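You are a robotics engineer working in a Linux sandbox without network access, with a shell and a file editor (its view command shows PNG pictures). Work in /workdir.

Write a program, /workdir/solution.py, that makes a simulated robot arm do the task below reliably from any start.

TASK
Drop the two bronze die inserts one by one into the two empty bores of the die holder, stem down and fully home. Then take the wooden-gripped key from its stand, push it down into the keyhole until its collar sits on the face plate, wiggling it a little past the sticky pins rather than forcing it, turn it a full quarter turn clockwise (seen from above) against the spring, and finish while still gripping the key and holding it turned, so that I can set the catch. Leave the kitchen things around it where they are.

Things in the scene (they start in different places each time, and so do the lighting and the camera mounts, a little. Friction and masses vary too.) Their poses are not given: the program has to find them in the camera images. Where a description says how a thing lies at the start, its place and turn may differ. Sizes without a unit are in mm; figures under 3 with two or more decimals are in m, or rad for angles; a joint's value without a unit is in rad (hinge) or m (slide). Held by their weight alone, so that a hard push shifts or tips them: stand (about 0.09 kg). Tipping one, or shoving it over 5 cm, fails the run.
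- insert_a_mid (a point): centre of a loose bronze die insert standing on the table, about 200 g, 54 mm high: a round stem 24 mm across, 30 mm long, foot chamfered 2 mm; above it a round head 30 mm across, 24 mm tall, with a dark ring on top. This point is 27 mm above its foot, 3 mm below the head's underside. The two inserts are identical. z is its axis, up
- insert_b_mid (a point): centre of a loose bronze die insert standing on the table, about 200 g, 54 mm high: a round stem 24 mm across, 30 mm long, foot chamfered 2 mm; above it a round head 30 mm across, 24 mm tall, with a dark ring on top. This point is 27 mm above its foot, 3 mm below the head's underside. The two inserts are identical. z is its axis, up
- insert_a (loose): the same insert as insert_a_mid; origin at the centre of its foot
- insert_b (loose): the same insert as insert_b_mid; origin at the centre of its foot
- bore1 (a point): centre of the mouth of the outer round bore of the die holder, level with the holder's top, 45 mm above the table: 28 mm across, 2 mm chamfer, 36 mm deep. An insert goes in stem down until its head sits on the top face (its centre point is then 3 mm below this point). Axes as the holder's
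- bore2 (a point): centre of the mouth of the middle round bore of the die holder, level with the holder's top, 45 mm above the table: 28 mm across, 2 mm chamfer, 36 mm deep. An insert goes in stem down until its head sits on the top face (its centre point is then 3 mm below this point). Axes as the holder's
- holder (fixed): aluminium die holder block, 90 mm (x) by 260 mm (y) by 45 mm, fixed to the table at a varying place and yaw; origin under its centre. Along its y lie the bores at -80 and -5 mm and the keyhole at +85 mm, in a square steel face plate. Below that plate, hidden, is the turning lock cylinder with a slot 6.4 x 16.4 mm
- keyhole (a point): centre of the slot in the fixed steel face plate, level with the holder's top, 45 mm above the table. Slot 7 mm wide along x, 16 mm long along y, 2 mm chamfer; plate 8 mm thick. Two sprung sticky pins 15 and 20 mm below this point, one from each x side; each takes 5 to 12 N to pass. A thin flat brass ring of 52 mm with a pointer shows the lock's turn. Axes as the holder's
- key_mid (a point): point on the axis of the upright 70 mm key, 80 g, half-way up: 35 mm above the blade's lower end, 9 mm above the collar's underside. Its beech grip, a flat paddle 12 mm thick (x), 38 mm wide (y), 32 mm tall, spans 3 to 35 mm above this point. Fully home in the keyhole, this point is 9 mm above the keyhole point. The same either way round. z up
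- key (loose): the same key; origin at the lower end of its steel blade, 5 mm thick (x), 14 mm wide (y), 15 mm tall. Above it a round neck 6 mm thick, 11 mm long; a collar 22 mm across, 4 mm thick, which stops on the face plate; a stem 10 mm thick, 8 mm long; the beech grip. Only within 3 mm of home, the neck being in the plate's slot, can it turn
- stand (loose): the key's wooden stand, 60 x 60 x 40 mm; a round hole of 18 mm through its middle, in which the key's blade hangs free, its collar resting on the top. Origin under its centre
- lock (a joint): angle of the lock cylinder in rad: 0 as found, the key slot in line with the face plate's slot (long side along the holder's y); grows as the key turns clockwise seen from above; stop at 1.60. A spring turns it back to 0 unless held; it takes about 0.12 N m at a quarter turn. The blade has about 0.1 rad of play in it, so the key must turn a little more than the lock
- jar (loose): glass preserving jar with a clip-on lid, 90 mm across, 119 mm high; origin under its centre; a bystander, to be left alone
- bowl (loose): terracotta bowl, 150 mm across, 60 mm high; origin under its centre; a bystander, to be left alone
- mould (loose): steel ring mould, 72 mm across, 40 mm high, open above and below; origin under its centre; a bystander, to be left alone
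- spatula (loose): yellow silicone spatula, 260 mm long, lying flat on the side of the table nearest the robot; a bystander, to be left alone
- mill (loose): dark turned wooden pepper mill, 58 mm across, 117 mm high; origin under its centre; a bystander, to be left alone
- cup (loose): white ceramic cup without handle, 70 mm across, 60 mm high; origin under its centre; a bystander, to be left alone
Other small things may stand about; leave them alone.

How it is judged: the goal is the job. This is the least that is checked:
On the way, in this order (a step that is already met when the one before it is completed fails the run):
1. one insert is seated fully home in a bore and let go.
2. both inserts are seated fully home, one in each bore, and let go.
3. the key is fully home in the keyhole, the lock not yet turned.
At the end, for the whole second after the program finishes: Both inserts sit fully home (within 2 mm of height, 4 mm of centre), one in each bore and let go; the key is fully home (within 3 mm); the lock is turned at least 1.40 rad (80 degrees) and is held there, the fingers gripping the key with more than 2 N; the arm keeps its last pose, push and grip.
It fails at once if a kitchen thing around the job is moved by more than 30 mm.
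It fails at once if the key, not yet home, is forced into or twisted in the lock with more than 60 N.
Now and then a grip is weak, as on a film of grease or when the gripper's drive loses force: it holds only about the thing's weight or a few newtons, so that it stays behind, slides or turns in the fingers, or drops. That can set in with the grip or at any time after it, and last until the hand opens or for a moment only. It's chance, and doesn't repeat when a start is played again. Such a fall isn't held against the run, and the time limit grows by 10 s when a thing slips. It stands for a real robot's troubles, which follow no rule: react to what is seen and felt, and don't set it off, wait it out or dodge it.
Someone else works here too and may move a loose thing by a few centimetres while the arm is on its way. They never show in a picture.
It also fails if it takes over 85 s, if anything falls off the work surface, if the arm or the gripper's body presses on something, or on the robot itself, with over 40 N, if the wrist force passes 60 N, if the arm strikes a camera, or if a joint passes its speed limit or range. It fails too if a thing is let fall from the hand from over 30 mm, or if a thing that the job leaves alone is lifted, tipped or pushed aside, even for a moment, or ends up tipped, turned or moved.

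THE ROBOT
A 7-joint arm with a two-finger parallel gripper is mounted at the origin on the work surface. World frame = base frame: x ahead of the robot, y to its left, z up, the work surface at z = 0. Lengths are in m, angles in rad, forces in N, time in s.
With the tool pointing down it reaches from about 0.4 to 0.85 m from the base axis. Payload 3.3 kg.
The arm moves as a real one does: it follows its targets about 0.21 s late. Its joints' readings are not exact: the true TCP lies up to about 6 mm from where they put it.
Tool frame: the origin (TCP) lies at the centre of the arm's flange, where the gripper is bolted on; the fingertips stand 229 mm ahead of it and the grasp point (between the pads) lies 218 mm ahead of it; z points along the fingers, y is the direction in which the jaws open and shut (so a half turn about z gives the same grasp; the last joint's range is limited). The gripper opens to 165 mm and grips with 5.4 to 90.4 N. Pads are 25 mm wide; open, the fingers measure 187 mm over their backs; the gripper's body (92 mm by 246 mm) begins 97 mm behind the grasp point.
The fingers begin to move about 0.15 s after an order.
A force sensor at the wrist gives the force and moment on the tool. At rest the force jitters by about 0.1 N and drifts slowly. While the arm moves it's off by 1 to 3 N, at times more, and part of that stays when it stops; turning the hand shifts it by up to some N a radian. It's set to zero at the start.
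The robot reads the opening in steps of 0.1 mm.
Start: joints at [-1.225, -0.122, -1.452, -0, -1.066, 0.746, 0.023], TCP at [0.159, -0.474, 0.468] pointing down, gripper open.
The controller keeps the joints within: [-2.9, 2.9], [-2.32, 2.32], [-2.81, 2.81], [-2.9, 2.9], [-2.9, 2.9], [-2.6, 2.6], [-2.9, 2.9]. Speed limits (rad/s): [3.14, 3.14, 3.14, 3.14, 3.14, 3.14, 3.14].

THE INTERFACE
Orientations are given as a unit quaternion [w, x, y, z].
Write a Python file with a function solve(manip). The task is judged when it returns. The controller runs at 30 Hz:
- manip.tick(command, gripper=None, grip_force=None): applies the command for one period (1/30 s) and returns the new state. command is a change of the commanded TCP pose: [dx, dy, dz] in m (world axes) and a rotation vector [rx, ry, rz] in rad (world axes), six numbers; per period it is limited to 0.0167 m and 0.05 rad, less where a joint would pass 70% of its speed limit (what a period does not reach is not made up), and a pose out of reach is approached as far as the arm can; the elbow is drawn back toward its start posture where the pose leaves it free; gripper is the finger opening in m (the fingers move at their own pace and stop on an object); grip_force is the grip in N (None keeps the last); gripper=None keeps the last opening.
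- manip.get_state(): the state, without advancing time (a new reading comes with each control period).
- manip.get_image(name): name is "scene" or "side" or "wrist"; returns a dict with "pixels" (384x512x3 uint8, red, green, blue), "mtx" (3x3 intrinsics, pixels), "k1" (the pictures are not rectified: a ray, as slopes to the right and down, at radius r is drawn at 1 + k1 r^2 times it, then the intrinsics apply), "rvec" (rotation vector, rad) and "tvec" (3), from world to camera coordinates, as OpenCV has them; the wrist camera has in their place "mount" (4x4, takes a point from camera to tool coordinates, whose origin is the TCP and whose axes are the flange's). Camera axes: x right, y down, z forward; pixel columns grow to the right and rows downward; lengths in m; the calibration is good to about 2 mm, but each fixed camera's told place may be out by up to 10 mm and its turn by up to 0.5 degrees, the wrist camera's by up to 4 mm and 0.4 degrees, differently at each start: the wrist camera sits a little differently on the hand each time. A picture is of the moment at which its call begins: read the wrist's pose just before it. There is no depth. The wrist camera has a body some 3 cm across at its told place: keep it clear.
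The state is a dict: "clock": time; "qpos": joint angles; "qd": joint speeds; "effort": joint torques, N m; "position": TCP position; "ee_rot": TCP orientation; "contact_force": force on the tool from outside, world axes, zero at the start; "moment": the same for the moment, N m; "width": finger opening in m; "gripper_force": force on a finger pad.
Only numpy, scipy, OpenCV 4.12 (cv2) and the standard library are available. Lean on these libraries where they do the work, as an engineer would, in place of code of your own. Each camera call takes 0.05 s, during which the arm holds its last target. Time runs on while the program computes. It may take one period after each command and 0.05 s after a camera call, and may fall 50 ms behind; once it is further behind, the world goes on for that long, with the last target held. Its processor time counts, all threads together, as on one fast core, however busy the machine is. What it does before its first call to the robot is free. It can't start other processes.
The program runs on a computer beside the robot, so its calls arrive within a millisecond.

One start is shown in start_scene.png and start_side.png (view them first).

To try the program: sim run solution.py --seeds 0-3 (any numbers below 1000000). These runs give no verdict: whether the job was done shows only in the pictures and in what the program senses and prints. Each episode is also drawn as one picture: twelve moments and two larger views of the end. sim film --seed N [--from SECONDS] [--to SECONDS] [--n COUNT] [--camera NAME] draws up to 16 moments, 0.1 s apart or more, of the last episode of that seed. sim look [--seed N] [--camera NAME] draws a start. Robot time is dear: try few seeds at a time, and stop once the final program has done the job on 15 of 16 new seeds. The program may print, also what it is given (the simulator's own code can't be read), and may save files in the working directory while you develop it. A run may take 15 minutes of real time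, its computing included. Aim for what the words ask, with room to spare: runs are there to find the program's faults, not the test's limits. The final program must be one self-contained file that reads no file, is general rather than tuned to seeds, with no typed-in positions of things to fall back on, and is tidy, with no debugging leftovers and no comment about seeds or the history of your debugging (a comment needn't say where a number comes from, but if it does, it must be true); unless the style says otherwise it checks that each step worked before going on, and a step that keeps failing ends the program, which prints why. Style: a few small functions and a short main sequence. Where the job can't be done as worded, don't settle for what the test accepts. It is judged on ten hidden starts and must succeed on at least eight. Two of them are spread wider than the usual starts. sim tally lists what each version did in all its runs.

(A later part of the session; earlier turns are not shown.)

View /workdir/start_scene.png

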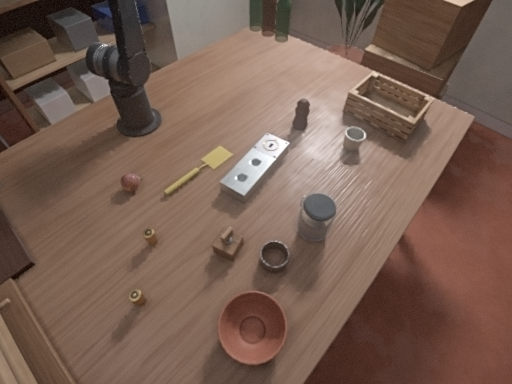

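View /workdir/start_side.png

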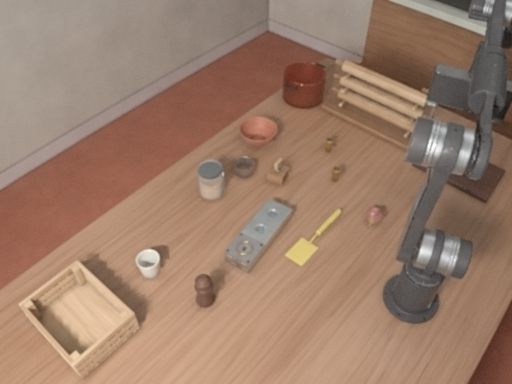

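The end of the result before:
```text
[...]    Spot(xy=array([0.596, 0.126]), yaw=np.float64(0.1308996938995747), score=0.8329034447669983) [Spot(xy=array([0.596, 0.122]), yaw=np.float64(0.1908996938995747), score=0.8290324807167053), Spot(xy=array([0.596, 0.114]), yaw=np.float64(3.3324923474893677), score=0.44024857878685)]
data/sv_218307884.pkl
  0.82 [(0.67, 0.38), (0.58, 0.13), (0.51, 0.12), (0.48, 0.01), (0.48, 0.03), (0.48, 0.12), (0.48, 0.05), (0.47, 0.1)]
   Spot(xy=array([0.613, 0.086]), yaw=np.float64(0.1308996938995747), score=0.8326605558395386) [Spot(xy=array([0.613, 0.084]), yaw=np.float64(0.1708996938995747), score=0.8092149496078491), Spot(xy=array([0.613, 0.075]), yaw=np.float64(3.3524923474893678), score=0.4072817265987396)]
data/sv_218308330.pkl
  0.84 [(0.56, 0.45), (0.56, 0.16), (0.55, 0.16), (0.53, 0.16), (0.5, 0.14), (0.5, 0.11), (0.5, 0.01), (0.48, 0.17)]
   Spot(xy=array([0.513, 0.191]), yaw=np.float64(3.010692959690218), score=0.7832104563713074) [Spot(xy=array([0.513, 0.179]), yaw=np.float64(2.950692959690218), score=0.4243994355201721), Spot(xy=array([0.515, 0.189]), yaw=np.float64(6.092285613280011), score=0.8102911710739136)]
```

```bash
cd /workdir; cat > solution.py <<'E'
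"""Seat two die inserts in their holder, then push the key home, turn it and hold it."""
from collections import namedtuple

import cv2
import numpy as np
from scipy.spatial.transform import Rotation

cv2.setNumThreads(1)

RATE = 30
GRASP_POINT = np.array([0, 0, 0.218])
HOLDER_TOP = 0.045
LOOK_Z = 0.150
CARRY_Z = 0.180
INSERT_GRASP_Z = 0.045
KEY_GRASP_Z = 0.070

Shot = namedtuple("Shot", "layers mtx k1 rot origin")
Spot = namedtuple("Spot", "xy yaw score")
Model = namedtuple("Model", "z layer half parts")

INSERT = Model(0.054, "bright", (12, 12), [(1, 0, 30), (-2, 0, 17.5), (1, 0, 8.5)])
KEY = Model(0.084, "pale", (13, 26), [(1, 0, (12, 38))])
STAND = Model(0.040, "edges", (38, 38), [(1, 0, (63, 63)), (0, 0, (57, 57)), (1, 0, 26)])
HOLDER = Model(HOLDER_TOP, "pale", (57, 142), [(1, 0, (90, 260))])
HOLES = Model(HOLDER_TOP, "bright", (22, 104), [(-1, -80, 29), (-1, -5, 29), (-2, 85, (8, 17))])
BORE = Model(HOLDER_TOP, "bright", (20, 20), [(-1, 0, 29)])
KEYHOLE = Model(HOLDER_TOP, "blue", (28, 28), [(-1, 0, 52), (0, 0, 48), (-2, 0, (8, 17))])

CLEAR = np.ones((384, 512), np.float32)
CLEAR[248:] = CLEAR[146:, 161:302] = 0
CLEAR = cv2.blur(CLEAR, (7, 7))


class Failure(Exception):
    pass


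def turn(yaw):
    return np.array([[np.cos(yaw), -np.sin(yaw)], [np.sin(yaw), np.cos(yaw)]])


def down(yaw):
    return Rotation.from_euler("xz", [np.pi, yaw])


def nearest(angle, to, period):
    return to + (angle - to + period / 2) % period - period / 2


def make_shot(image, state, offset):
    hand = Rotation.from_quat(state["ee_rot"], scalar_first=True).as_matrix()
    r, g, b = cv2.split(cv2.log(image["pixels"].astype(np.float32) + 12))
    bright = 0.3 * r + 0.6 * g + 0.1 * b
    layers = {"bright": bright, "blue": b, "pale": 2.5 * b + 0.5 * g - 2 * r, "red": r - g, "yellow": g - b,
              "edges": np.sqrt(cv2.magnitude(*(cv2.Sobel(bright, -1, *d) for d in ((1, 0), (0, 1)))))}
    mount = image["mount"]
    return Shot(layers, image["mtx"], image["k1"], hand @ mount[:3, :3], state["position"] + hand @ (mount[:3, 3] + offset))


def plan_view(shots, layer, centre, z, half, res):
    axis = np.arange(-round(half / res), round(half / res) + 1) * res
    total = weights = 0
    for shot in shots:
        dx, dy, dz = np.float32(np.r_[centre, z] - shot.origin)
        dx, dy = dx + np.float32(axis), dy + np.float32(axis)[:, None]
        right, below, ahead = (a * dx + b * dy + c * dz for a, b, c in np.float32(shot.rot.T))
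        r2 = (right ** 2 + below ** 2) / ahead ** 2
        gain = (1 + np.float32(shot.k1) * r2) / ahead
        (fx, _, cx), (_, fy, cy), _ = np.float32(shot.mtx)
        u, v = cx + fx * gain * right, cy + fy * gain * below
        weight = cv2.remap(CLEAR, u, v, cv2.INTER_LINEAR) * (r2 < 2) * (dz ** 2 / (dx ** 2 + dy ** 2 + dz ** 2)) ** 5
        total = total + weight * cv2.remap(shot.layers[layer], u, v, cv2.INTER_LINEAR)
        weights = weights + weight
    seen = weights > 1e-4
    view = total / np.maximum(weights, 1e-9)
    return (view - np.median(view[seen])) * seen if seen.any() else view * 0


def paint(model, res):
    nx, ny = (round(half / 1000 / res) * 2 + 1 for half in model.half)
    x, y = np.meshgrid(*((np.arange(3 * n) - (3 * n - 1) / 2) * res * 1000 / 3 for n in (nx, ny)))
    image = np.zeros(x.shape, np.float32)
    for tone, cy, size in model.parts:
        if np.isscalar(size):
            image[np.hypot(x, y - cy) < size / 2] = tone
        else:
            image[(abs(x) < size[0] / 2) & (abs(y - cy) < size[1] / 2)] = tone
    image = cv2.resize(image, (nx, ny), interpolation=cv2.INTER_AREA)
    return image - image.mean()


def match(shots, model, centre, radius, res, yaws=(0,), count=1):
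    template = paint(model, res)
    h, w = template.shape
    view = plan_view(shots, model.layer, centre, model.z, radius + res * np.hypot(h, w) / 2, res)
    n = round(radius / res)
    found = []
    for yaw in yaws:
        warp = np.c_[turn(yaw), view.shape[0] // 2 - turn(yaw) @ (n + w // 2, n + h // 2)]
        image = cv2.warpAffine(view, warp, (2 * n + w, 2 * n + h), flags=cv2.INTER_LINEAR | cv2.WARP_INVERSE_MAP)
        variance = (cv2.blur(image ** 2, (w, h)) - cv2.blur(image, (w, h)) ** 2)[h // 2:-(h // 2), w // 2:-(w // 2)]
        scores = cv2.matchTemplate(image, template, cv2.TM_CCORR) / np.sqrt((variance + 0.01) * h * w * (template ** 2).sum())
        for _ in range(count):
            _, score, _, at = cv2.minMaxLoc(scores)
            found.append(Spot(centre + turn(yaw) @ (np.array(at) - n) * res, yaw, score))
            cv2.circle(scores, at, round(0.025 / res), -1, -1)
    spots = []
    for spot in sorted(found, key=lambda s: -s.score):
        if all(np.linalg.norm(spot.xy - other.xy) > 0.025 for other in spots):
            spots.append(spot)
    return spots[:count]


def refine(shots, model, spot, spread=0.0):
    yaws = spot.yaw + np.arange(-spread, spread + 1e-6, 0.02)
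    return match(shots, model, spot.xy, 0.004, 0.00025, yaws)[0]


def find_key(shots, centre, radius, res):
    def with_stand(key):
        stand = match(shots, STAND, key.xy, 0.006, 0.0015, np.arange(15) * np.pi / 30)[0]
        return key._replace(score=key.score * max(stand.score, 0))
    keys = match(shots, KEY, centre, radius, res, np.arange(16) * np.pi / 16, 8 if radius > 0.2 else 2)
    return max(map(with_stand, keys), key=lambda s: s.score)


def find_holder(shots, centre, radius):
    block = match(shots, HOLDER, centre, radius, 0.006, np.arange(24) * np.pi / 24)[0]
    yaws = block.yaw + np.linspace(-0.1, 0.1, 11)
    return match(shots, HOLES, block.xy, 0.015, 0.002, np.r_[yaws, yaws + np.pi])[0]


class Arm:
    def __init__(self, manip):
        self.manip = manip
        self.state = manip.get_state()
        self.goal, self.goal_rot = self.pos, self.rot
        self.camera_offset = np.zeros(3)

    @property
    def rot(self):
        return Rotation.from_quat(self.state["ee_rot"], scalar_first=True)

    @property
    def pos(self):
        return self.state["position"] + self.rot.apply(GRASP_POINT)

    def step(self, pos=None, rot=None, **grip):
        pos = self.goal if pos is None else np.asarray(pos, float)
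        rot = self.goal_rot if rot is None else rot
        shift = pos - rot.apply(GRASP_POINT) - self.goal + self.goal_rot.apply(GRASP_POINT)
        self.state = self.manip.tick(np.r_[shift, (rot * self.goal_rot.inv()).as_rotvec()], **grip)
        self.goal, self.goal_rot = pos, rot

    def glide(self, pos, rot=None, speed=0.3):
        start, start_rot = self.goal, self.goal_rot
        shift = np.asarray(pos) - start
        spin = np.zeros(3) if rot is None else (rot * start_rot.inv()).as_rotvec()
        length = np.linalg.norm(shift)
        seconds = max(length / speed, np.sqrt(length) * 1.6, np.linalg.norm(spin) / 0.95, 0.1)
        for u in np.linspace(0, 1, int(seconds * RATE) + 2)[1:]:
            u = u * u * (3 - 2 * u)
            self.step(start + u * shift, Rotation.from_rotvec(u * spin) * start_rot)
            yield

    def move(self, pos, rot=None, speed=0.3):
        for _ in self.glide(pos, rot, speed):
            pass

    def settle(self, still=0.002):
        for _ in range(RATE):
            before = self.pos
            self.step()
            if np.linalg.norm(self.pos - before) * RATE < still and np.abs(self.state["qd"]).max() < 10 * still:
                break

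    def rise(self, z):
        self.move([*self.goal[:2], z])

    def wrench(self, ticks=4):
        readings = []
        for _ in range(ticks):
            self.step()
            readings.append(np.r_[self.state["contact_force"], self.state["moment"]])
        return np.mean(readings, 0)

    def grip(self, width, force=None):
        widths = []
        while len(widths) < 9 or (np.ptp(widths[-3:]) > 0.0002 and len(widths) < 2 * RATE):
            self.step(gripper=width, grip_force=force)
            widths.append(self.state["width"])
        return widths[-1]

    def shoot(self):
        state = self.manip.get_state()
        return make_shot(self.manip.get_image("wrist"), state, self.camera_offset)

    def look(self, xy, yaw):
        self.move([*(xy + turn(yaw) @ (0.092, -0.012)), LOOK_Z], down(yaw))
        self.settle(0.005)
        return [self.shoot()]


def survey(arm):
    arm.step(gripper=0.03)
    arm.move([0.53, -0.30, 0.28], down(np.pi / 2))
    arm.settle(0.001)
    arm.goal, arm.goal_rot = arm.pos, arm.rot
    shots, last = [arm.shoot()], arm.pos
    for _ in arm.glide([0.53, 0.42, 0.28], down(np.pi / 2)):
        if np.linalg.norm(arm.pos - last) > 0.08:
            shots.append(arm.shoot())
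            last = arm.pos
    arm.settle(0.05)
    return shots + [arm.shoot()]


def measure(arm, model, spot, yaw):
    shots = arm.look(spot.xy, yaw)
    found = refine(shots, model, match(shots, model, spot.xy, 0.02, 0.001, [spot.yaw])[0])
    print("measure", found, found.xy - spot.xy)
    return found


def gauge_holder(arm, holder):
    along = turn(holder.yaw)[:, 1]
    keyhole = holder._replace(xy=holder.xy + 0.085 * along)
    yaw = nearest(holder.yaw + np.pi / 2, 1.45 * np.pi, np.pi)
    first = max(np.pi / 2, yaw - 3.0)
    a, b = (measure(arm, KEYHOLE, keyhole, y).xy for y in (first, yaw))
    error = np.linalg.solve(turn(first) - turn(yaw), a - b)
    arm.camera_offset = np.array([-error[0], error[1], 0])
    keyhole = b - turn(yaw) @ error
    bore = measure(arm, BORE, holder._replace(xy=keyhole - 0.165 * along), yaw).xy
    print("error", error, "span", np.linalg.norm(keyhole - bore))
    yaw = nearest(np.arctan2(*(keyhole - bore)[::-1]), yaw, np.pi)
    return [bore, bore + (keyhole - bore) * 75 / 165], keyhole, yaw


def press(arm, floor, force, speed, wiggle=0.0):
    zero = arm.wrench()[:3]
    rot, pushed = arm.goal_rot, 0
    for tick in range(6 * RATE):
        felt = arm.state["contact_force"] - zero
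        velocity = 0.001 * np.sign(felt) * np.maximum(abs(felt) - 1.0, 0)
        velocity[2] = -np.clip(0.001 * (force - felt[2]), -speed, speed)
        twist = wiggle * np.sin(2 * np.pi * 1.5 * tick / RATE) * (felt[2] > 3)
        arm.step(arm.goal + velocity / RATE, Rotation.from_rotvec([0, 0, twist]) * rot)
        pushed = pushed + 1 if felt[2] > 0.8 * force else 0
        if pushed > 10 or arm.pos[2] < floor:
            break
    arm.step(rot=rot)
    print("press", arm.state["clock"], arm.pos, arm.goal - arm.pos, felt)


def place_insert(arm, spot, bore, yaw):
    arm.step(gripper=0.048)
    shots = arm.look(spot.xy, yaw)
    spot = refine(shots, INSERT, match(shots, INSERT, spot.xy, 0.06, 0.001)[0])
    print("insert", spot)
    arm.move([*spot.xy, 0.12])
    arm.move([*spot.xy, INSERT_GRASP_Z])
    arm.settle(0.005)
    print("grip", arm.grip(0, 50))
    arm.rise(CARRY_Z)
    arm.move([*bore, CARRY_Z], down(yaw))
    arm.rise(INSERT_GRASP_Z + HOLDER_TOP + 0.006)
    arm.settle()
    press(arm, INSERT_GRASP_Z + 0.010, 10, 0.012)
    arm.grip(0.048)
    arm.rise(LOOK_Z)
    shots = arm.look(bore, yaw)
    seated = match(shots, INSERT._replace(z=0.069), bore, 0.02, 0.0005)[0]
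    print("seated", seated, seated.xy - bore)


def place_key(arm, key, keyhole, yaw):
    arm.step(gripper=0.034)
    grasp_yaw = nearest(key.yaw + np.pi / 2, np.arctan2(*key.xy[::-1]) + 1.25 * np.pi, np.pi)
    shots = arm.look(key.xy, grasp_yaw)
    key = find_key(shots, key.xy, 0.06, 0.001)
    print("key", key)
    key = refine(shots, KEY, key, 0.14)
    print("key", key)
    arm.move([*key.xy, 0.13], down(nearest(key.yaw + np.pi / 2, grasp_yaw, np.pi)))
    arm.move([*key.xy, KEY_GRASP_Z])
    arm.settle()
    print("grip", arm.grip(0, 70))
    arm.rise(CARRY_Z)
    arm.move([*keyhole, CARRY_Z], down(yaw))
    arm.rise(KEY_GRASP_Z + 0.031 + 0.005)
    arm.settle()
    zero = arm.wrench()
    press(arm, KEY_GRASP_Z, 28, 0.008, 0.03)
    for u in np.linspace(0, 1, 90):
        felt = arm.state["contact_force"] - zero[:3] - (0, 0, 6)
        arm.step(arm.goal + 0.0005 * felt / RATE, down(yaw - 1.68 * u * u * (3 - 2 * u)))
    print(arm.wrench(15) - zero)


def solve(manip):
    arm = Arm(manip)
    shots = survey(arm)
    area = np.array([0.55, -0.05]), 0.45
    holder = find_holder(shots, *area)
    inserts = match(shots, INSERT, *area, 0.002, count=3)
    key = find_key(shots, *area, 0.003)
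    print(arm.state["clock"], holder, inserts, key)
    bores, keyhole, yaw = gauge_holder(arm, holder)
    for spot, bore in zip(inserts, bores[::-1]):
        place_insert(arm, spot, bore, yaw)
    place_key(arm, key, keyhole, yaw)
E
cat > rec.txt <<'E'


_solve = solve
def solve(manip):
    import pickle, time, os
    np.set_printoptions(precision=4, suppress=True, linewidth=200)
    shots, log = [], []
    class M:
        def tick(self, c, **k):
            s = manip.tick(c, **k); log.append((np.array(c), k, s)); return s
        def get_state(self): return manip.get_state()
        def get_image(self, n):
            s = manip.get_state(); im = manip.get_image(n); shots.append((n, s, im)); return im
    try: _solve(M())
    finally:
        n = "data/run_%d.pkl" % int(time.time() * 1000 % 1e9); print(n)
        pickle.dump((shots, log), open(n, "wb"))
E
cat > dev.sh <<'E'
cat solution.py rec.txt > dev.py; sim run dev.py --seeds $1 | tee -a runs.log
E
sh dev.sh 0
```

```text
seed 0: ran (56.33 s, 0.27 s of it while the program computed)
  peaks (forces smoothed over 0.04 s; joint_speed as a share of its limit): {'wrist_N': 29.65, 'joint_speed': 0.48}
  printed:
    5.45 Spot(xy=array([0.5016, 0.2176]), yaw=np.float64(6.001385919380437), score=0.8149552941322327) [Spot(xy=array([ 0.378, -0.182]), yaw=0, score=0.8383954763412476), Spot(xy=array([ 0.546, -0.162]), yaw=0, score=0.7925177216529846), Spot(xy=array([0.528, 0.3  ]), yaw=0, score=0.44366735219955444)] Spot(xy=array([ 0.6071, -0.3479]), yaw=np.float64(2.552544031041707), score=0.2259409414450353)
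    measure Spot(xy=array([0.5249, 0.298 ]), yaw=np.float64(6.001385919380437), score=0.5739210844039917) [-0.0003 -0.0012]
    measure Spot(xy=array([0.5257, 0.2944]), yaw=np.float64(6.001385919380437), score=0.644590437412262) [ 0.0004 -0.0048]
    measure Spot(xy=array([0.4792, 0.14  ]), yaw=np.float64(6.001385919380437), score=0.8951130509376526) [-0.0004  0.0022]
    error [0.0017 0.0006] span 0.16300306745579976
    insert Spot(xy=array([ 0.3795, -0.184 ]), yaw=np.float64(0.0), score=0.8906007409095764)
    grip 0.028512
    press 22.8333 [0.5004 0.2111 0.0602] [-0.0004 -0.0001 -0.0021] [-1.947   0.1797 12.7146]
    seated Spot(xy=array([0.5003, 0.211 ]), yaw=0, score=0.8882154822349548) [0. 0.]
    insert Spot(xy=array([ 0.5468, -0.1648]), yaw=np.float64(0.0), score=0.8782616853713989)
    grip 0.028512
    press 36.0333 [0.4793 0.14   0.0597] [-0.0004 -0.0001 -0.0018] [-1.939  -0.2884 13.1915]
    seated Spot(xy=array([0.4792, 0.14  ]), yaw=0, score=0.8735522627830505) [0. 0.]
    key Spot(xy=array([ 0.6074, -0.3529]), yaw=np.float64(2.552544031041707), score=0.20781332174136224)
    key Spot(xy=array([ 0.6073, -0.3526]), yaw=np.float64(2.552544031041707), score=0.6756703853607178)
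    grip 0.011663999999999999
    press 51.5333 [0.5254 0.2982 0.0745] [-0.0013 -0.0003 -0.0057] [-3.5478 -3.0469 30.0382]
    [ 4.9202  2.6129 -5.8088 -0.0795 -1.2239  0.1917]
    data/run_219018464.pkl
seed 0 drawn, picture: /workdir/pics/film_13_0.png
1 run
```

View /workdir/pics/film_13_0.png

```bash
cd /workdir; cat > show.py <<'E'
import pickle,sys,glob,numpy as np,cv2
from scipy.spatial.transform import Rotation as Rot
np.set_printoptions(precision=2,suppress=True,linewidth=200,floatmode='fixed')
f=sys.argv[1]; shots,log=pickle.load(open(glob.glob('data/*%s*'%f)[0],'rb'))
a,b=float(sys.argv[2]),float(sys.argv[3]); k=int(sys.argv[4]) if len(sys.argv)>4 else 1
for c,kw,s in [l for l in log if a<=l[2]['clock']<=b][::k]:
    R=Rot.from_quat(s['ee_rot'],scalar_first=True); p=s['position']+R.apply([0,0,.218]); x=R.apply([1,0,0])
    print('%.2f'%s['clock'],p*1000,'yaw %.3f'%np.arctan2(x[1],x[0]),'F',s['contact_force'],'M',s['moment'][:2],'%.3f'%s['moment'][2],'w %.1f g %.1f'%(s['width']*1000,s['gripper_force']),'cz %.2f'%(c[2]*1000))
I=[x[2]['pixels'][:260,:,::-1].copy() for x in shots if a<=x[1]['clock']<=b and x[0]=='wrist']
if I:
    while len(I)%4: I.append(I[0]*0)
    cv2.imwrite('m.png',np.vstack([np.hstack(I[i:i+4]) for i in range(0,len(I),4)]))
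E
python3 show.py 219018464 15 23 4;python3 show.py 219018464 46 57 3; python3 show.py 219018464 0 57 10000
```

View /workdir/m.png

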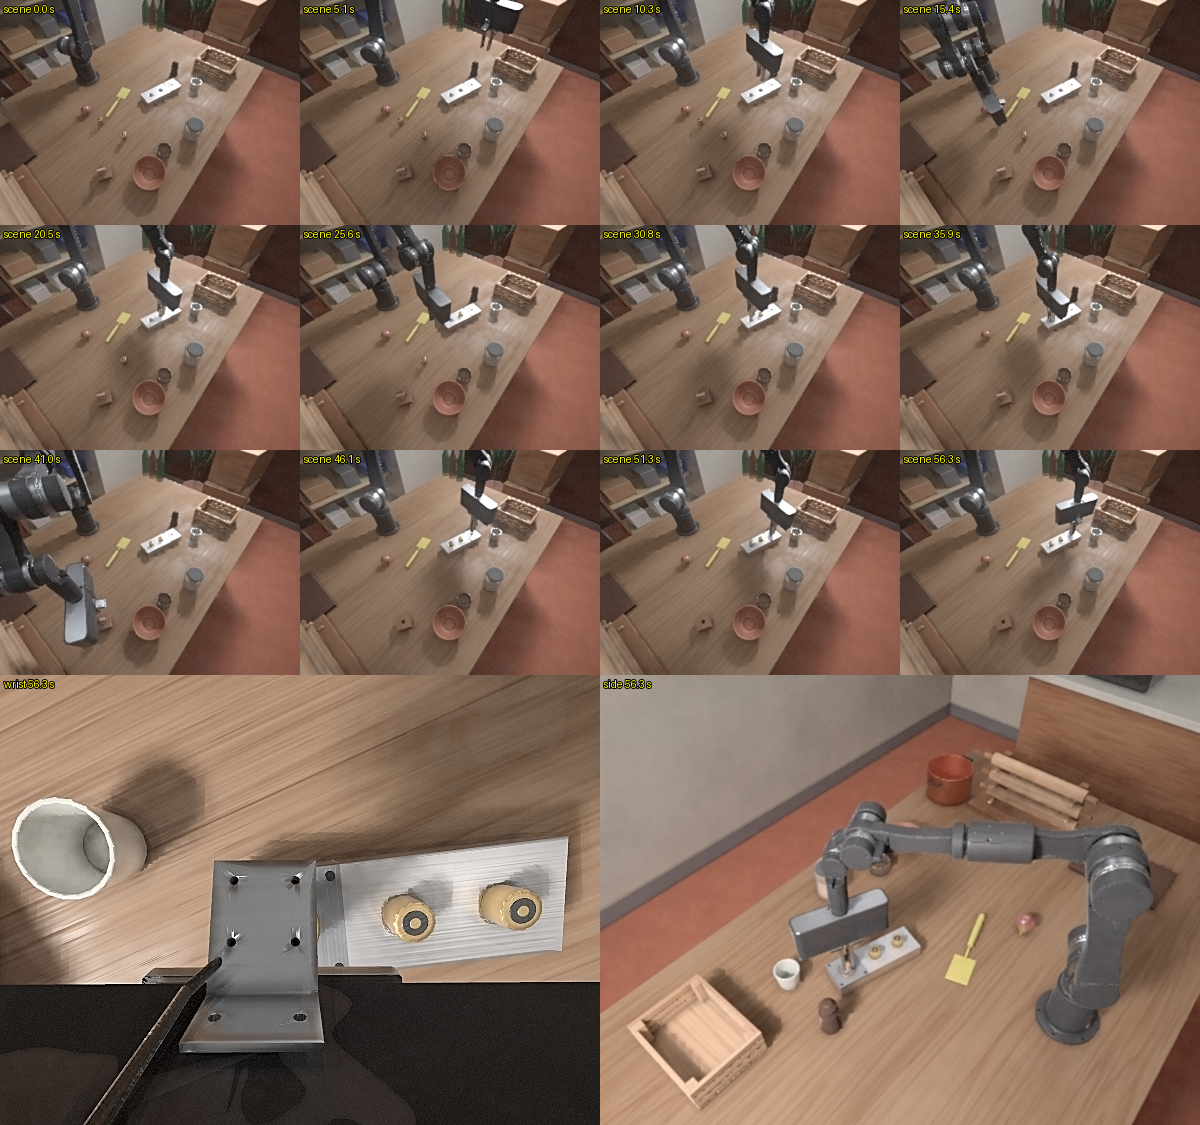

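```text
15.00 [ 379.69 -183.98   45.17] yaw -1.858 F [-2.57 -4.40 -0.18] M [-0.16  0.08] -0.050 w 35.4 g 0.0 cz 0.00
15.13 [ 379.61 -183.95   45.10] yaw -1.859 F [-2.54 -4.30  0.63] M [-0.15  0.10] -0.051 w 28.5 g 50.0 cz 0.00
15.27 [ 379.61 -183.95   45.11] yaw -1.859 F [-2.46 -4.50  0.61] M [-0.15  0.08] -0.047 w 28.5 g 50.0 cz 7.04
15.40 [ 376.16 -182.44   53.68] yaw -1.859 F [-2.67 -4.43 -4.19] M [-0.15  0.10] -0.047 w 28.5 g 50.0 cz 10.93
15.53 [ 378.00 -183.43   82.92] yaw -1.859 F [-3.15 -4.70 -3.28] M [-0.16  0.09] -0.048 w 28.5 g 50.0 cz 10.37
15.67 [ 380.71 -184.66  121.01] yaw -1.859 F [-1.18 -4.48 -2.15] M [-0.16  0.08] -0.053 w 28.5 g 50.0 cz 5.37
15.80 [ 381.42 -184.95  153.86] yaw -1.859 F [-2.08 -4.01 -0.01] M [-0.17  0.07] -0.052 w 28.5 g 50.0 cz -0.00
15.93 [ 380.51 -183.79  170.38] yaw -1.863 F [-3.23 -6.63 -1.39] M [-0.43  0.21] -0.044 w 28.5 g 50.0 cz -0.00
16.07 [ 384.11 -169.56  176.12] yaw -1.863 F [-2.58 -6.69 -1.61] M [-0.34  0.16] -0.045 w 28.5 g 50.0 cz -0.00
16.20 [ 392.71 -142.84  178.04] yaw -1.862 F [-3.09 -6.38 -2.87] M [-0.30  0.12] -0.041 w 28.5 g 50.0 cz -0.00
16.33 [ 405.11 -104.36  179.27] yaw -1.862 F [-1.89 -5.53 -1.84] M [-0.26  0.10] -0.048 w 28.5 g 50.0 cz -0.00
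16.47 [419.22 -57.06 179.98] yaw -1.862 F [-3.63 -5.00 -1.59] M [-0.21  0.10] -0.049 w 28.5 g 50.0 cz -0.00
16.60 [435.69  -4.81 180.32] yaw -1.862 F [-3.15 -5.21 -2.07] M [-0.16  0.09] -0.046 w 28.5 g 50.0 cz -0.00
16.73 [453.69  49.35 180.59] yaw -1.860 F [-1.50 -2.97 -1.97] M [-0.14 -0.02] -0.047 w 28.5 g 50.0 cz -0.00
16.87 [468.80 102.45 180.78] yaw -1.855 F [-1.46 -4.27 -1.92] M [-0.09  0.05] -0.052 w 28.5 g 50.0 cz -0.00
17.00 [481.63 147.26 180.73] yaw -1.854 F [-2.28 -3.49 -2.09] M [-0.03  0.04] -0.048 w 28.5 g 50.0 cz -0.00
17.13 [490.95 181.37 180.47] yaw -1.855 F [-1.99 -2.34 -0.77] M [0.03 0.03] -0.043 w 28.5 g 50.0 cz -0.00
17.27 [496.33 200.74 179.45] yaw -1.855 F [-2.18 -3.27 -0.71] M [-0.01  0.05] -0.046 w 28.5 g 50.0 cz -6.73
17.40 [499.21 208.02 170.34] yaw -1.857 F [-3.23 -3.98  0.19] M [-0.11  0.11] -0.048 w 28.5 g 50.0 cz -8.94
17.53 [501.53 210.68 145.25] yaw -1.858 F [-1.74 -3.34 -3.57] M [-0.14  0.06] -0.050 w 28.5 g 50.0 cz -5.27
17.67 [500.35 210.59 117.65] yaw -1.859 F [-3.10 -3.73 -3.81] M [-0.14  0.08] -0.052 w 28.5 g 50.0 cz 0.00
17.80 [499.94 210.60 103.26] yaw -1.859 F [-2.37 -4.30 -2.68] M [-0.15  0.09] -0.038 w 28.5 g 50.0 cz 0.00
17.93 [500.59 211.05  98.71] yaw -1.859 F [-2.29 -4.09 -1.98] M [-0.15  0.07] -0.046 w 28.5 g 50.0 cz 0.00
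18.07 [500.69 211.23  97.25] yaw -1.859 F [-2.37 -3.96 -1.76] M [-0.14  0.08] -0.053 w 28.5 g 50.0 cz 0.00
18.20 [500.59 211.27  96.63] yaw -1.859 F [-2.44 -4.41 -2.27] M [-0.15  0.08] -0.047 w 28.5 g 50.0 cz 0.00
18.33 [500.48 211.27  96.30] yaw -1.858 F [-2.22 -4.65 -2.10] M [-0.16  0.09] -0.051 w 28.5 g 50.0 cz 0.00
18.47 [500.44 211.26  96.13] yaw -1.858 F [-2.32 -4.60 -2.27] M [-0.16  0.08] -0.045 w 28.5 g 50.0 cz 0.00
18.60 [500.45 211.23  96.01] yaw -1.858 F [-2.65 -4.44 -1.71] M [-0.15  0.08] -0.050 w 28.5 g 50.0 cz -0.32
18.73 [500.32 211.13  95.35] yaw -1.858 F [-2.50 -4.20 -1.87] M [-0.16  0.09] -0.045 w 28.5 g 50.0 cz -0.33
18.87 [500.32 211.12  94.25] yaw -1.858 F [-2.37 -4.25 -2.10] M [-0.16  0.08] -0.051 w 28.5 g 50.0 cz -0.33
19.00 [500.32 211.13  92.99] yaw -1.858 F [-2.57 -4.94 -2.10] M [-0.15  0.08] -0.045 w 28.5 g 50.0 cz -0.34
19.13 [500.33 211.13  91.68] yaw -1.858 F [-2.31 -4.49 -2.02] M [-0.15  0.08] -0.051 w 28.5 g 50.0 cz -0.33
19.27 [500.33 211.13  90.35] yaw -1.858 F [-2.66 -4.24 -2.21] M [-0.14  0.09] -0.040 w 28.5 g 50.0 cz -0.32
19.40 [500.34 211.13  89.03] yaw -1.858 F [-2.71 -4.72 -2.41] M [-0.15  0.09] -0.053 w 28.5 g 50.0 cz -0.34
19.53 [500.34 211.13  87.69] yaw -1.858 F [-2.48 -4.31 -2.10] M [-0.15  0.08] -0.046 w 28.5 g 50.0 cz -0.33
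19.67 [500.34 211.14  86.35] yaw -1.858 F [-2.62 -3.94 -2.15] M [-0.15  0.08] -0.046 w 28.5 g 50.0 cz -0.33
19.80 [500.35 211.14  85.02] yaw -1.858 F [-2.49 -3.98 -1.96] M [-0.14  0.08] -0.044 w 28.5 g 50.0 cz -0.33
19.93 [500.34 211.14  83.70] yaw -1.858 F [-2.53 -4.18 -2.22] M [-0.14  0.09] -0.053 w 28.5 g 50.0 cz -0.33
20.07 [500.34 211.13  82.37] yaw -1.858 F [-2.19 -4.30 -2.28] M [-0.14  0.08] -0.046 w 28.5 g 50.0 cz -0.33
20.20 [500.34 211.13  81.04] yaw -1.858 F [-2.32 -4.50 -1.86] M [-0.14  0.09] -0.054 w 28.5 g 50.0 cz -0.33
20.33 [500.34 211.13  79.71] yaw -1.858 F [-2.37 -4.38 -2.03] M [-0.15  0.08] -0.049 w 28.5 g 50.0 cz -0.33
20.47 [500.34 211.13  78.39] yaw -1.858 F [-2.43 -4.62 -2.12] M [-0.15  0.08] -0.048 w 28.5 g 50.0 cz -0.33
20.60 [500.35 211.14  77.07] yaw -1.858 F [-2.02 -4.44 -2.04] M [-0.15  0.08] -0.051 w 28.5 g 50.0 cz -0.34
20.73 [500.34 211.14  75.74] yaw -1.858 F [-2.56 -4.04 -2.19] M [-0.15  0.08] -0.046 w 28.5 g 50.0 cz -0.34
20.87 [500.35 211.13  74.39] yaw -1.858 F [-2.51 -4.26 -2.13] M [-0.15  0.09] -0.045 w 28.5 g 50.0 cz -0.32
21.00 [500.36 211.09  73.06] yaw -1.858 F [-2.77 -4.48 -1.93] M [-0.15  0.08] -0.049 w 28.5 g 50.0 cz -0.34
21.13 [500.36 211.09  71.72] yaw -1.858 F [-2.40 -4.17 -2.13] M [-0.15  0.08] -0.045 w 28.5 g 50.0 cz -0.32
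21.27 [500.36 211.09  70.39] yaw -1.858 F [-2.29 -4.15 -1.87] M [-0.15  0.08] -0.045 w 28.5 g 50.0 cz -0.33
21.40 [500.36 211.09  69.07] yaw -1.858 F [-2.33 -3.94 -1.92] M [-0.15  0.08] -0.046 w 28.5 g 50.0 cz -0.33
21.53 [500.36 211.09  67.76] yaw -1.858 F [-2.71 -3.94 -1.99] M [-0.14  0.09] -0.048 w 28.5 g 50.0 cz -0.34
21.67 [500.37 211.09  66.43] yaw -1.858 F [-2.30 -4.09 -2.39] M [-0.15  0.08] -0.051 w 28.5 g 50.0 cz -0.34
21.80 [500.36 211.09  65.09] yaw -1.858 F [-2.23 -4.16 -2.02] M [-0.15  0.08] -0.043 w 28.5 g 50.0 cz -0.33
21.93 [500.36 211.09  63.74] yaw -1.858 F [-2.36 -4.30 -1.46] M [-0.15  0.08] -0.051 w 28.5 g 50.0 cz -0.33
22.07 [500.36 211.09  62.42] yaw -1.858 F [-2.17 -4.36 -1.61] M [-0.15  0.08] -0.046 w 28.5 g 50.0 cz -0.32
22.20 [500.36 211.09  61.13] yaw -1.858 F [-2.41 -4.26 -2.19] M [-0.15  0.08] -0.048 w 28.5 g 50.0 cz -0.33
22.33 [500.36 211.08  60.46] yaw -1.858 F [-2.62 -4.07  2.42] M [-0.16  0.08] -0.044 w 28.5 g 50.0 cz -0.23
22.47 [500.38 211.10  60.33] yaw -1.859 F [-3.71 -4.21  7.43] M [-0.20  0.27] -0.049 w 28.5 g 50.0 cz -0.05
22.60 [500.39 211.11  60.27] yaw -1.859 F [-4.24 -4.19  9.96] M [-0.23  0.43] -0.051 w 28.5 g 50.0 cz 0.06
22.73 [500.40 211.11  60.25] yaw -1.860 F [-4.47 -4.06 10.56] M [-0.24  0.46] -0.050 w 28.5 g 50.0 cz 0.08
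22.87 [500.40 211.11  60.25] yaw -1.860 F [-3.93 -4.20 10.61] M [-0.24  0.46] -0.056 w 28.5 g 50.0 cz 0.00
23.00 [500.45 211.13  60.14] yaw -1.860 F [-3.65 -4.03  2.83] M [-0.12  0.20] -0.055 w 29.5 g 0.0 cz 0.00
46.00 [525.87 296.50 106.89] yaw -1.859 F [-2.43 -4.27 -1.00] M [-0.14  0.09] -0.041 w 11.7 g 70.0 cz 0.00
46.10 [525.79 296.52 106.55] yaw -1.858 F [-2.77 -4.35 -0.67] M [-0.15  0.09] -0.050 w 11.7 g 70.0 cz 0.00
46.20 [525.71 296.51 106.33] yaw -1.858 F [-2.37 -4.49 -0.84] M [-0.15  0.09] -0.052 w 11.7 g 70.0 cz 0.00
46.30 [525.65 296.48 106.18] yaw -1.858 F [-2.40 -4.33 -1.00] M [-0.16  0.09] -0.052 w 11.7 g 70.0 cz 0.00
46.40 [525.62 296.47 106.09] yaw -1.858 F [-2.42 -4.19 -0.77] M [-0.15  0.10] -0.049 w 11.7 g 70.0 cz 0.00
46.50 [525.60 296.47 106.03] yaw -1.858 F [-2.86 -4.51 -1.02] M [-0.15  0.09] -0.050 w 11.7 g 70.0 cz -0.27
46.60 [525.59 296.46 105.90] yaw -1.858 F [-2.44 -4.62 -0.62] M [-0.15  0.08] -0.049 w 11.7 g 70.0 cz -0.27
46.70 [525.56 296.44 105.46] yaw -1.858 F [-2.49 -4.13 -0.67] M [-0.15  0.09] -0.051 w 11.7 g 70.0 cz -0.27
46.80 [525.55 296.44 104.81] yaw -1.858 F [-2.48 -4.23 -0.67] M [-0.15  0.08] -0.050 w 11.7 g 70.0 cz -0.27
46.90 [525.54 296.43 104.07] yaw -1.858 F [-2.27 -4.34 -0.75] M [-0.15  0.08] -0.050 w 11.7 g 70.0 cz -0.27
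47.00 [525.54 296.43 103.30] yaw -1.858 F [-2.48 -4.05 -0.78] M [-0.14  0.09] -0.048 w 11.7 g 70.0 cz -0.27
47.10 [525.54 296.43 102.52] yaw -1.858 F [-2.44 -4.06 -0.51] M [-0.14  0.08] -0.044 w 11.7 g 70.0 cz -0.27
47.20 [525.54 296.43 101.73] yaw -1.858 F [-2.51 -4.24 -0.90] M [-0.14  0.08] -0.045 w 11.7 g 70.0 cz -0.27
47.30 [525.55 296.43 100.94] yaw -1.858 F [-2.52 -4.12 -0.60] M [-0.15  0.10] -0.051 w 11.7 g 70.0 cz -0.27
47.40 [525.56 296.42 100.51] yaw -1.858 F [-2.66 -4.00  1.99] M [-0.12  0.12] -0.051 w 11.7 g 70.0 cz -0.27
47.50 [525.57 296.41 100.33] yaw -1.859 F [-2.64 -4.02  3.95] M [-0.12  0.14] -0.053 w 11.7 g 70.0 cz -0.27
47.60 [525.60 296.42 100.12] yaw -1.861 F [-2.90 -4.04  7.22] M [-0.15  0.25] -0.052 w 11.7 g 70.0 cz -0.27
47.70 [525.68 296.43  99.92] yaw -1.870 F [-3.61 -4.35  9.77] M [-0.22  0.39] -0.051 w 11.7 g 70.0 cz -0.27
47.80 [525.72 296.45  99.74] yaw -1.877 F [-4.04 -4.36 12.23] M [-0.28  0.54] -0.049 w 11.7 g 70.0 cz -0.27
47.90 [525.74 296.48  99.55] yaw -1.875 F [-4.06 -4.49 14.58] M [-0.34  0.69] -0.049 w 11.7 g 70.0 cz -0.27
48.00 [525.71 296.53  99.33] yaw -1.863 F [-4.84 -4.71 17.27] M [-0.43  0.82] -0.059 w 11.7 g 70.0 cz -0.27
48.10 [525.70 296.58  99.09] yaw -1.849 F [-5.18 -4.95 19.45] M [-0.50  0.97] -0.073 w 11.7 g 70.0 cz -0.27
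48.20 [525.86 297.15  95.08] yaw -1.845 F [-3.27 -2.07 -1.94] M [0.52 0.46] -0.050 w 11.7 g 70.0 cz -0.27
48.30 [526.00 297.68  92.63] yaw -1.850 F [-2.71 -1.06  1.73] M [0.76 0.18] -0.049 w 11.7 g 70.0 cz -0.27
48.40 [525.99 297.70  92.47] yaw -1.852 F [-2.37 -1.02  2.06] M [0.72 0.15] 0.019 w 11.7 g 70.0 cz -0.27
48.50 [525.97 297.71  91.80] yaw -1.861 F [-2.41 -1.28  2.33] M [0.77 0.05] -0.045 w 11.7 g 70.0 cz -0.27
48.60 [525.93 297.72  91.21] yaw -1.860 F [-2.21 -1.43  2.74] M [0.79 0.07] -0.048 w 11.7 g 70.0 cz -0.27
48.70 [525.74 297.78  90.13] yaw -1.849 F [-1.91 -0.70  2.33] M [ 0.88 -0.01] -0.047 w 11.7 g 70.0 cz -0.27
48.80 [525.68 297.83  89.15] yaw -1.842 F [-1.65 -0.72  2.45] M [ 0.82 -0.13] -0.047 w 11.7 g 70.0 cz -0.27
48.90 [525.59 297.89  88.49] yaw -1.846 F [-1.71 -1.14  3.68] M [ 0.75 -0.08] -0.042 w 11.7 g 70.0 cz -0.27
49.00 [525.31 297.99  87.74] yaw -1.859 F [-1.88 -1.46  4.48] M [0.82 0.04] -0.042 w 11.7 g 70.0 cz -0.27
49.10 [524.94 298.12  86.74] yaw -1.872 F [-2.60 -0.69  3.46] M [0.91 0.18] -0.055 w 11.7 g 70.0 cz -0.27
49.20 [524.70 298.23  85.68] yaw -1.875 F [-2.99 -0.51  3.54] M [0.82 0.17] -0.054 w 11.7 g 70.0 cz -0.27
49.30 [524.66 298.27  84.79] yaw -1.865 F [-2.48 -0.87  3.65] M [0.77 0.22] -0.048 w 11.7 g 70.0 cz -0.27
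49.40 [524.64 298.30  83.94] yaw -1.850 F [-3.05 -1.68  4.02] M [0.68 0.27] -0.056 w 11.7 g 70.0 cz -0.27
49.50 [524.76 298.30  83.34] yaw -1.845 F [-2.99 -2.19  4.49] M [0.52 0.31] -0.050 w 11.7 g 70.0 cz -0.27
49.60 [525.07 298.25  82.61] yaw -1.849 F [-2.77 -2.04  4.61] M [0.31 0.21] -0.049 w 11.7 g 70.0 cz -0.27
49.70 [525.36 298.20  81.70] yaw -1.862 F [-2.24 -3.56  4.54] M [0.15 0.08] -0.050 w 11.7 g 70.0 cz -0.27
49.80 [525.36 298.22  80.67] yaw -1.873 F [-1.88 -3.69  2.33] M [ 0.06 -0.02] -0.046 w 11.7 g 70.0 cz -0.27
49.90 [525.34 298.24  79.73] yaw -1.874 F [-1.83 -3.97  1.92] M [-0.04 -0.09] -0.044 w 11.7 g 70.0 cz -0.27
50.00 [525.32 298.26  78.92] yaw -1.864 F [-1.56 -4.18  1.53] M [-0.10 -0.12] -0.046 w 11.7 g 70.0 cz -0.27
50.10 [525.33 298.23  78.19] yaw -1.860 F [-1.53 -3.90  1.60] M [-0.12 -0.07] -0.046 w 11.7 g 70.0 cz -0.27
50.20 [525.33 298.19  77.46] yaw -1.859 F [-2.22 -4.03  1.42] M [-0.13 -0.01] -0.048 w 11.7 g 70.0 cz -0.27
50.30 [525.34 298.15  76.73] yaw -1.859 F [-1.96 -4.42  1.11] M [-0.17  0.02] -0.042 w 11.7 g 70.0 cz -0.27
50.40 [525.36 298.11  75.97] yaw -1.860 F [-2.11 -4.18  1.61] M [-0.15  0.07] -0.044 w 11.7 g 70.0 cz -0.27
50.50 [525.38 298.12  75.20] yaw -1.860 F [-2.65 -4.56  1.40] M [-0.18  0.09] -0.054 w 11.7 g 70.0 cz -0.27
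50.60 [525.39 298.12  74.68] yaw -1.860 F [-2.42 -4.36  3.66] M [-0.16  0.08] -0.045 w 11.7 g 70.0 cz -0.27
50.70 [525.36 298.16  74.65] yaw -1.858 F [-1.67 -5.47  6.43] M [-0.49 -0.09] -0.087 w 11.7 g 70.0 cz -0.27
50.80 [525.35 298.20  74.62] yaw -1.849 F [-2.57 -6.24  9.80] M [-0.66  0.09] -0.114 w 11.7 g 70.0 cz -0.27
50.90 [525.35 298.20  74.59] yaw -1.849 F [-3.44 -6.74 13.10] M [-0.76  0.28] -0.072 w 11.7 g 70.0 cz -0.27
51.00 [525.37 298.20  74.56] yaw -1.857 F [-3.77 -6.86 16.95] M [-0.85  0.47] 0.058 w 11.7 g 70.0 cz -0.27
51.10 [525.42 298.22  74.53] yaw -1.870 F [-4.85 -7.09 20.43] M [-0.94  0.70] 0.074 w 11.7 g 70.0 cz -0.25
51.20 [525.43 298.22  74.49] yaw -1.873 F [-5.55 -7.53 24.82] M [-1.01  0.92] 0.069 w 11.7 g 70.0 cz -0.12
51.30 [525.42 298.23  74.46] yaw -1.866 F [-6.20 -7.29 28.79] M [-1.06  1.10] -0.055 w 11.7 g 70.0 cz 0.03
51.40 [525.40 298.23  74.46] yaw -1.854 F [-6.32 -7.68 29.34] M [-1.07  1.10] -0.215 w 11.7 g 70.0 cz 0.07
51.50 [525.39 298.23  74.46] yaw -1.846 F [-5.83 -7.27 28.98] M [-1.03  1.03] -0.225 w 11.7 g 70.0 cz 0.07
51.60 [525.37 298.22  74.46] yaw -1.850 F [-5.27 -7.06 28.00] M [-1.00  0.93] -0.157 w 11.7 g 70.0 cz 0.39
51.70 [525.36 298.21  74.48] yaw -1.855 F [-4.97 -7.15 25.93] M [-0.94  0.79] -0.049 w 11.7 g 70.0 cz 0.36
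51.80 [525.36 298.20  74.51] yaw -1.858 F [-4.04 -6.92 22.47] M [-0.86  0.59] 0.024 w 11.7 g 70.0 cz 0.31
51.90 [525.37 298.20  74.54] yaw -1.871 F [-3.72 -6.42 18.91] M [-0.76  0.40] 0.065 w 11.7 g 70.0 cz 0.25
52.00 [525.38 298.21  74.57] yaw -1.891 F [-2.57 -6.26 16.87] M [-0.69  0.24] 0.054 w 11.7 g 70.0 cz 0.20
52.10 [525.39 298.23  74.59] yaw -1.920 F [-2.24 -5.70 14.16] M [-0.64  0.13] 0.048 w 11.7 g 70.0 cz 0.16
52.20 [525.39 298.26  74.60] yaw -1.957 F [-2.26 -5.10 12.17] M [-0.49  0.08] 0.050 w 11.7 g 70.0 cz 0.13
52.30 [525.38 298.30  74.61] yaw -2.002 F [-2.22 -4.91 11.60] M [-0.27  0.05] 0.061 w 11.7 g 70.0 cz 0.11
52.40 [525.39 298.29  74.62] yaw -2.054 F [-2.24 -4.57 10.85] M [-0.31  0.02] 0.062 w 11.7 g 70.0 cz 0.09
52.50 [525.41 298.28  74.62] yaw -2.113 F [-1.90 -5.19 10.24] M [-0.40 -0.04] 0.067 w 11.7 g 70.0 cz 0.10
52.60 [525.43 298.26  74.63] yaw -2.178 F [-1.70 -5.05  9.86] M [-0.48 -0.09] 0.072 w 11.7 g 70.0 cz 0.08
52.70 [525.45 298.23  74.64] yaw -2.248 F [-1.97 -4.78  9.27] M [-0.53 -0.11] 0.068 w 11.7 g 70.0 cz 0.07
52.80 [525.49 298.18  74.64] yaw -2.322 F [-1.73 -4.49  8.77] M [-0.52 -0.13] 0.074 w 11.7 g 70.0 cz 0.06
52.90 [525.52 298.14  74.64] yaw -2.400 F [-1.89 -5.27  8.98] M [-0.51 -0.11] 0.079 w 11.7 g 70.0 cz 0.06
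53.00 [525.55 298.09  74.64] yaw -2.480 F [-2.36 -4.38  9.27] M [-0.50 -0.12] 0.090 w 11.7 g 70.0 cz 0.07
53.10 [525.59 298.03  74.65] yaw -2.562 F [-2.47 -4.10  9.05] M [-0.49 -0.11] 0.089 w 11.7 g 70.0 cz 0.06
53.20 [525.64 297.96  74.65] yaw -2.646 F [-1.93 -4.51  8.55] M [-0.48 -0.11] 0.103 w 11.7 g 70.0 cz 0.07
53.30 [525.68 297.88  74.66] yaw -2.730 F [-2.16 -4.07  7.97] M [-0.44 -0.14] 0.113 w 11.7 g 70.0 cz 0.06
53.40 [525.71 297.80  74.66] yaw -2.814 F [-1.87 -3.82  7.81] M [-0.42 -0.17] 0.118 w 11.7 g 70.0 cz 0.04
53.50 [525.74 297.72  74.66] yaw -2.897 F [-2.32 -3.73  7.35] M [-0.37 -0.21] 0.131 w 11.7 g 70.0 cz 0.06
53.60 [525.77 297.65  74.66] yaw -2.977 F [-1.66 -3.11  6.64] M [-0.34 -0.23] 0.140 w 11.7 g 70.0 cz 0.03
53.70 [525.78 297.58  74.66] yaw -3.056 F [-1.04 -2.48  7.23] M [-0.32 -0.26] 0.146 w 11.7 g 70.0 cz 0.04
53.80 [525.80 297.51  74.66] yaw -3.130 F [-1.19 -2.45  6.85] M [-0.30 -0.28] 0.157 w 11.7 g 70.0 cz 0.03
53.90 [525.80 297.45  74.67] yaw 3.082 F [-0.93 -2.61  6.79] M [-0.29 -0.30] 0.159 w 11.7 g 70.0 cz 0.03
54.00 [525.81 297.41  74.68] yaw 3.016 F [-0.84 -2.21  5.31] M [-0.28 -0.34] 0.153 w 11.7 g 70.0 cz 0.00
54.10 [525.81 297.36  74.69] yaw 2.956 F [-0.15 -2.77  4.43] M [-0.27 -0.37] 0.161 w 11.7 g 70.0 cz 0.01
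54.20 [525.80 297.32  74.70] yaw 2.903 F [-0.54 -2.41  3.82] M [-0.27 -0.38] 0.159 w 11.7 g 70.0 cz -0.02
54.30 [525.79 297.28  74.71] yaw 2.857 F [ 0.14 -2.10  3.20] M [-0.27 -0.39] 0.156 w 11.7 g 70.0 cz -0.02
54.40 [525.79 297.26  74.71] yaw 2.819 F [ 0.19 -1.88  2.60] M [-0.25 -0.42] 0.156 w 11.7 g 70.0 cz -0.04
54.50 [525.77 297.24  74.74] yaw 2.788 F [ 0.53 -1.70 -0.78] M [-0.22 -0.55] 0.159 w 11.7 g 70.0 cz -0.07
54.60 [525.75 297.22  74.78] yaw 2.767 F [ 1.30 -1.75 -3.71] M [-0.12 -0.81] 0.149 w 11.7 g 70.0 cz 0.00
54.70 [525.73 297.26  74.80] yaw 2.756 F [ 2.48 -1.96 -6.44] M [-0.24 -1.14] 0.140 w 11.7 g 70.0 cz 0.00
54.80 [525.73 297.27  74.82] yaw 2.750 F [ 2.83 -2.03 -7.65] M [-0.27 -1.26] 0.138 w 11.7 g 70.0 cz 0.00
54.90 [525.74 297.28  74.82] yaw 2.748 F [ 2.87 -1.65 -7.58] M [-0.27 -1.25] 0.134 w 11.7 g 70.0 cz 0.00
55.00 [525.74 297.29  74.82] yaw 2.746 F [ 2.63 -1.71 -7.55] M [-0.27 -1.22] 0.131 w 11.7 g 70.0 cz 0.00
0.03 [ 158.24 -473.60  247.09] yaw 1.893 F [ 0.21  0.14 -0.15] M [0.00 0.00] 0.003 w 165.2 g 0.0 cz 0.00
```

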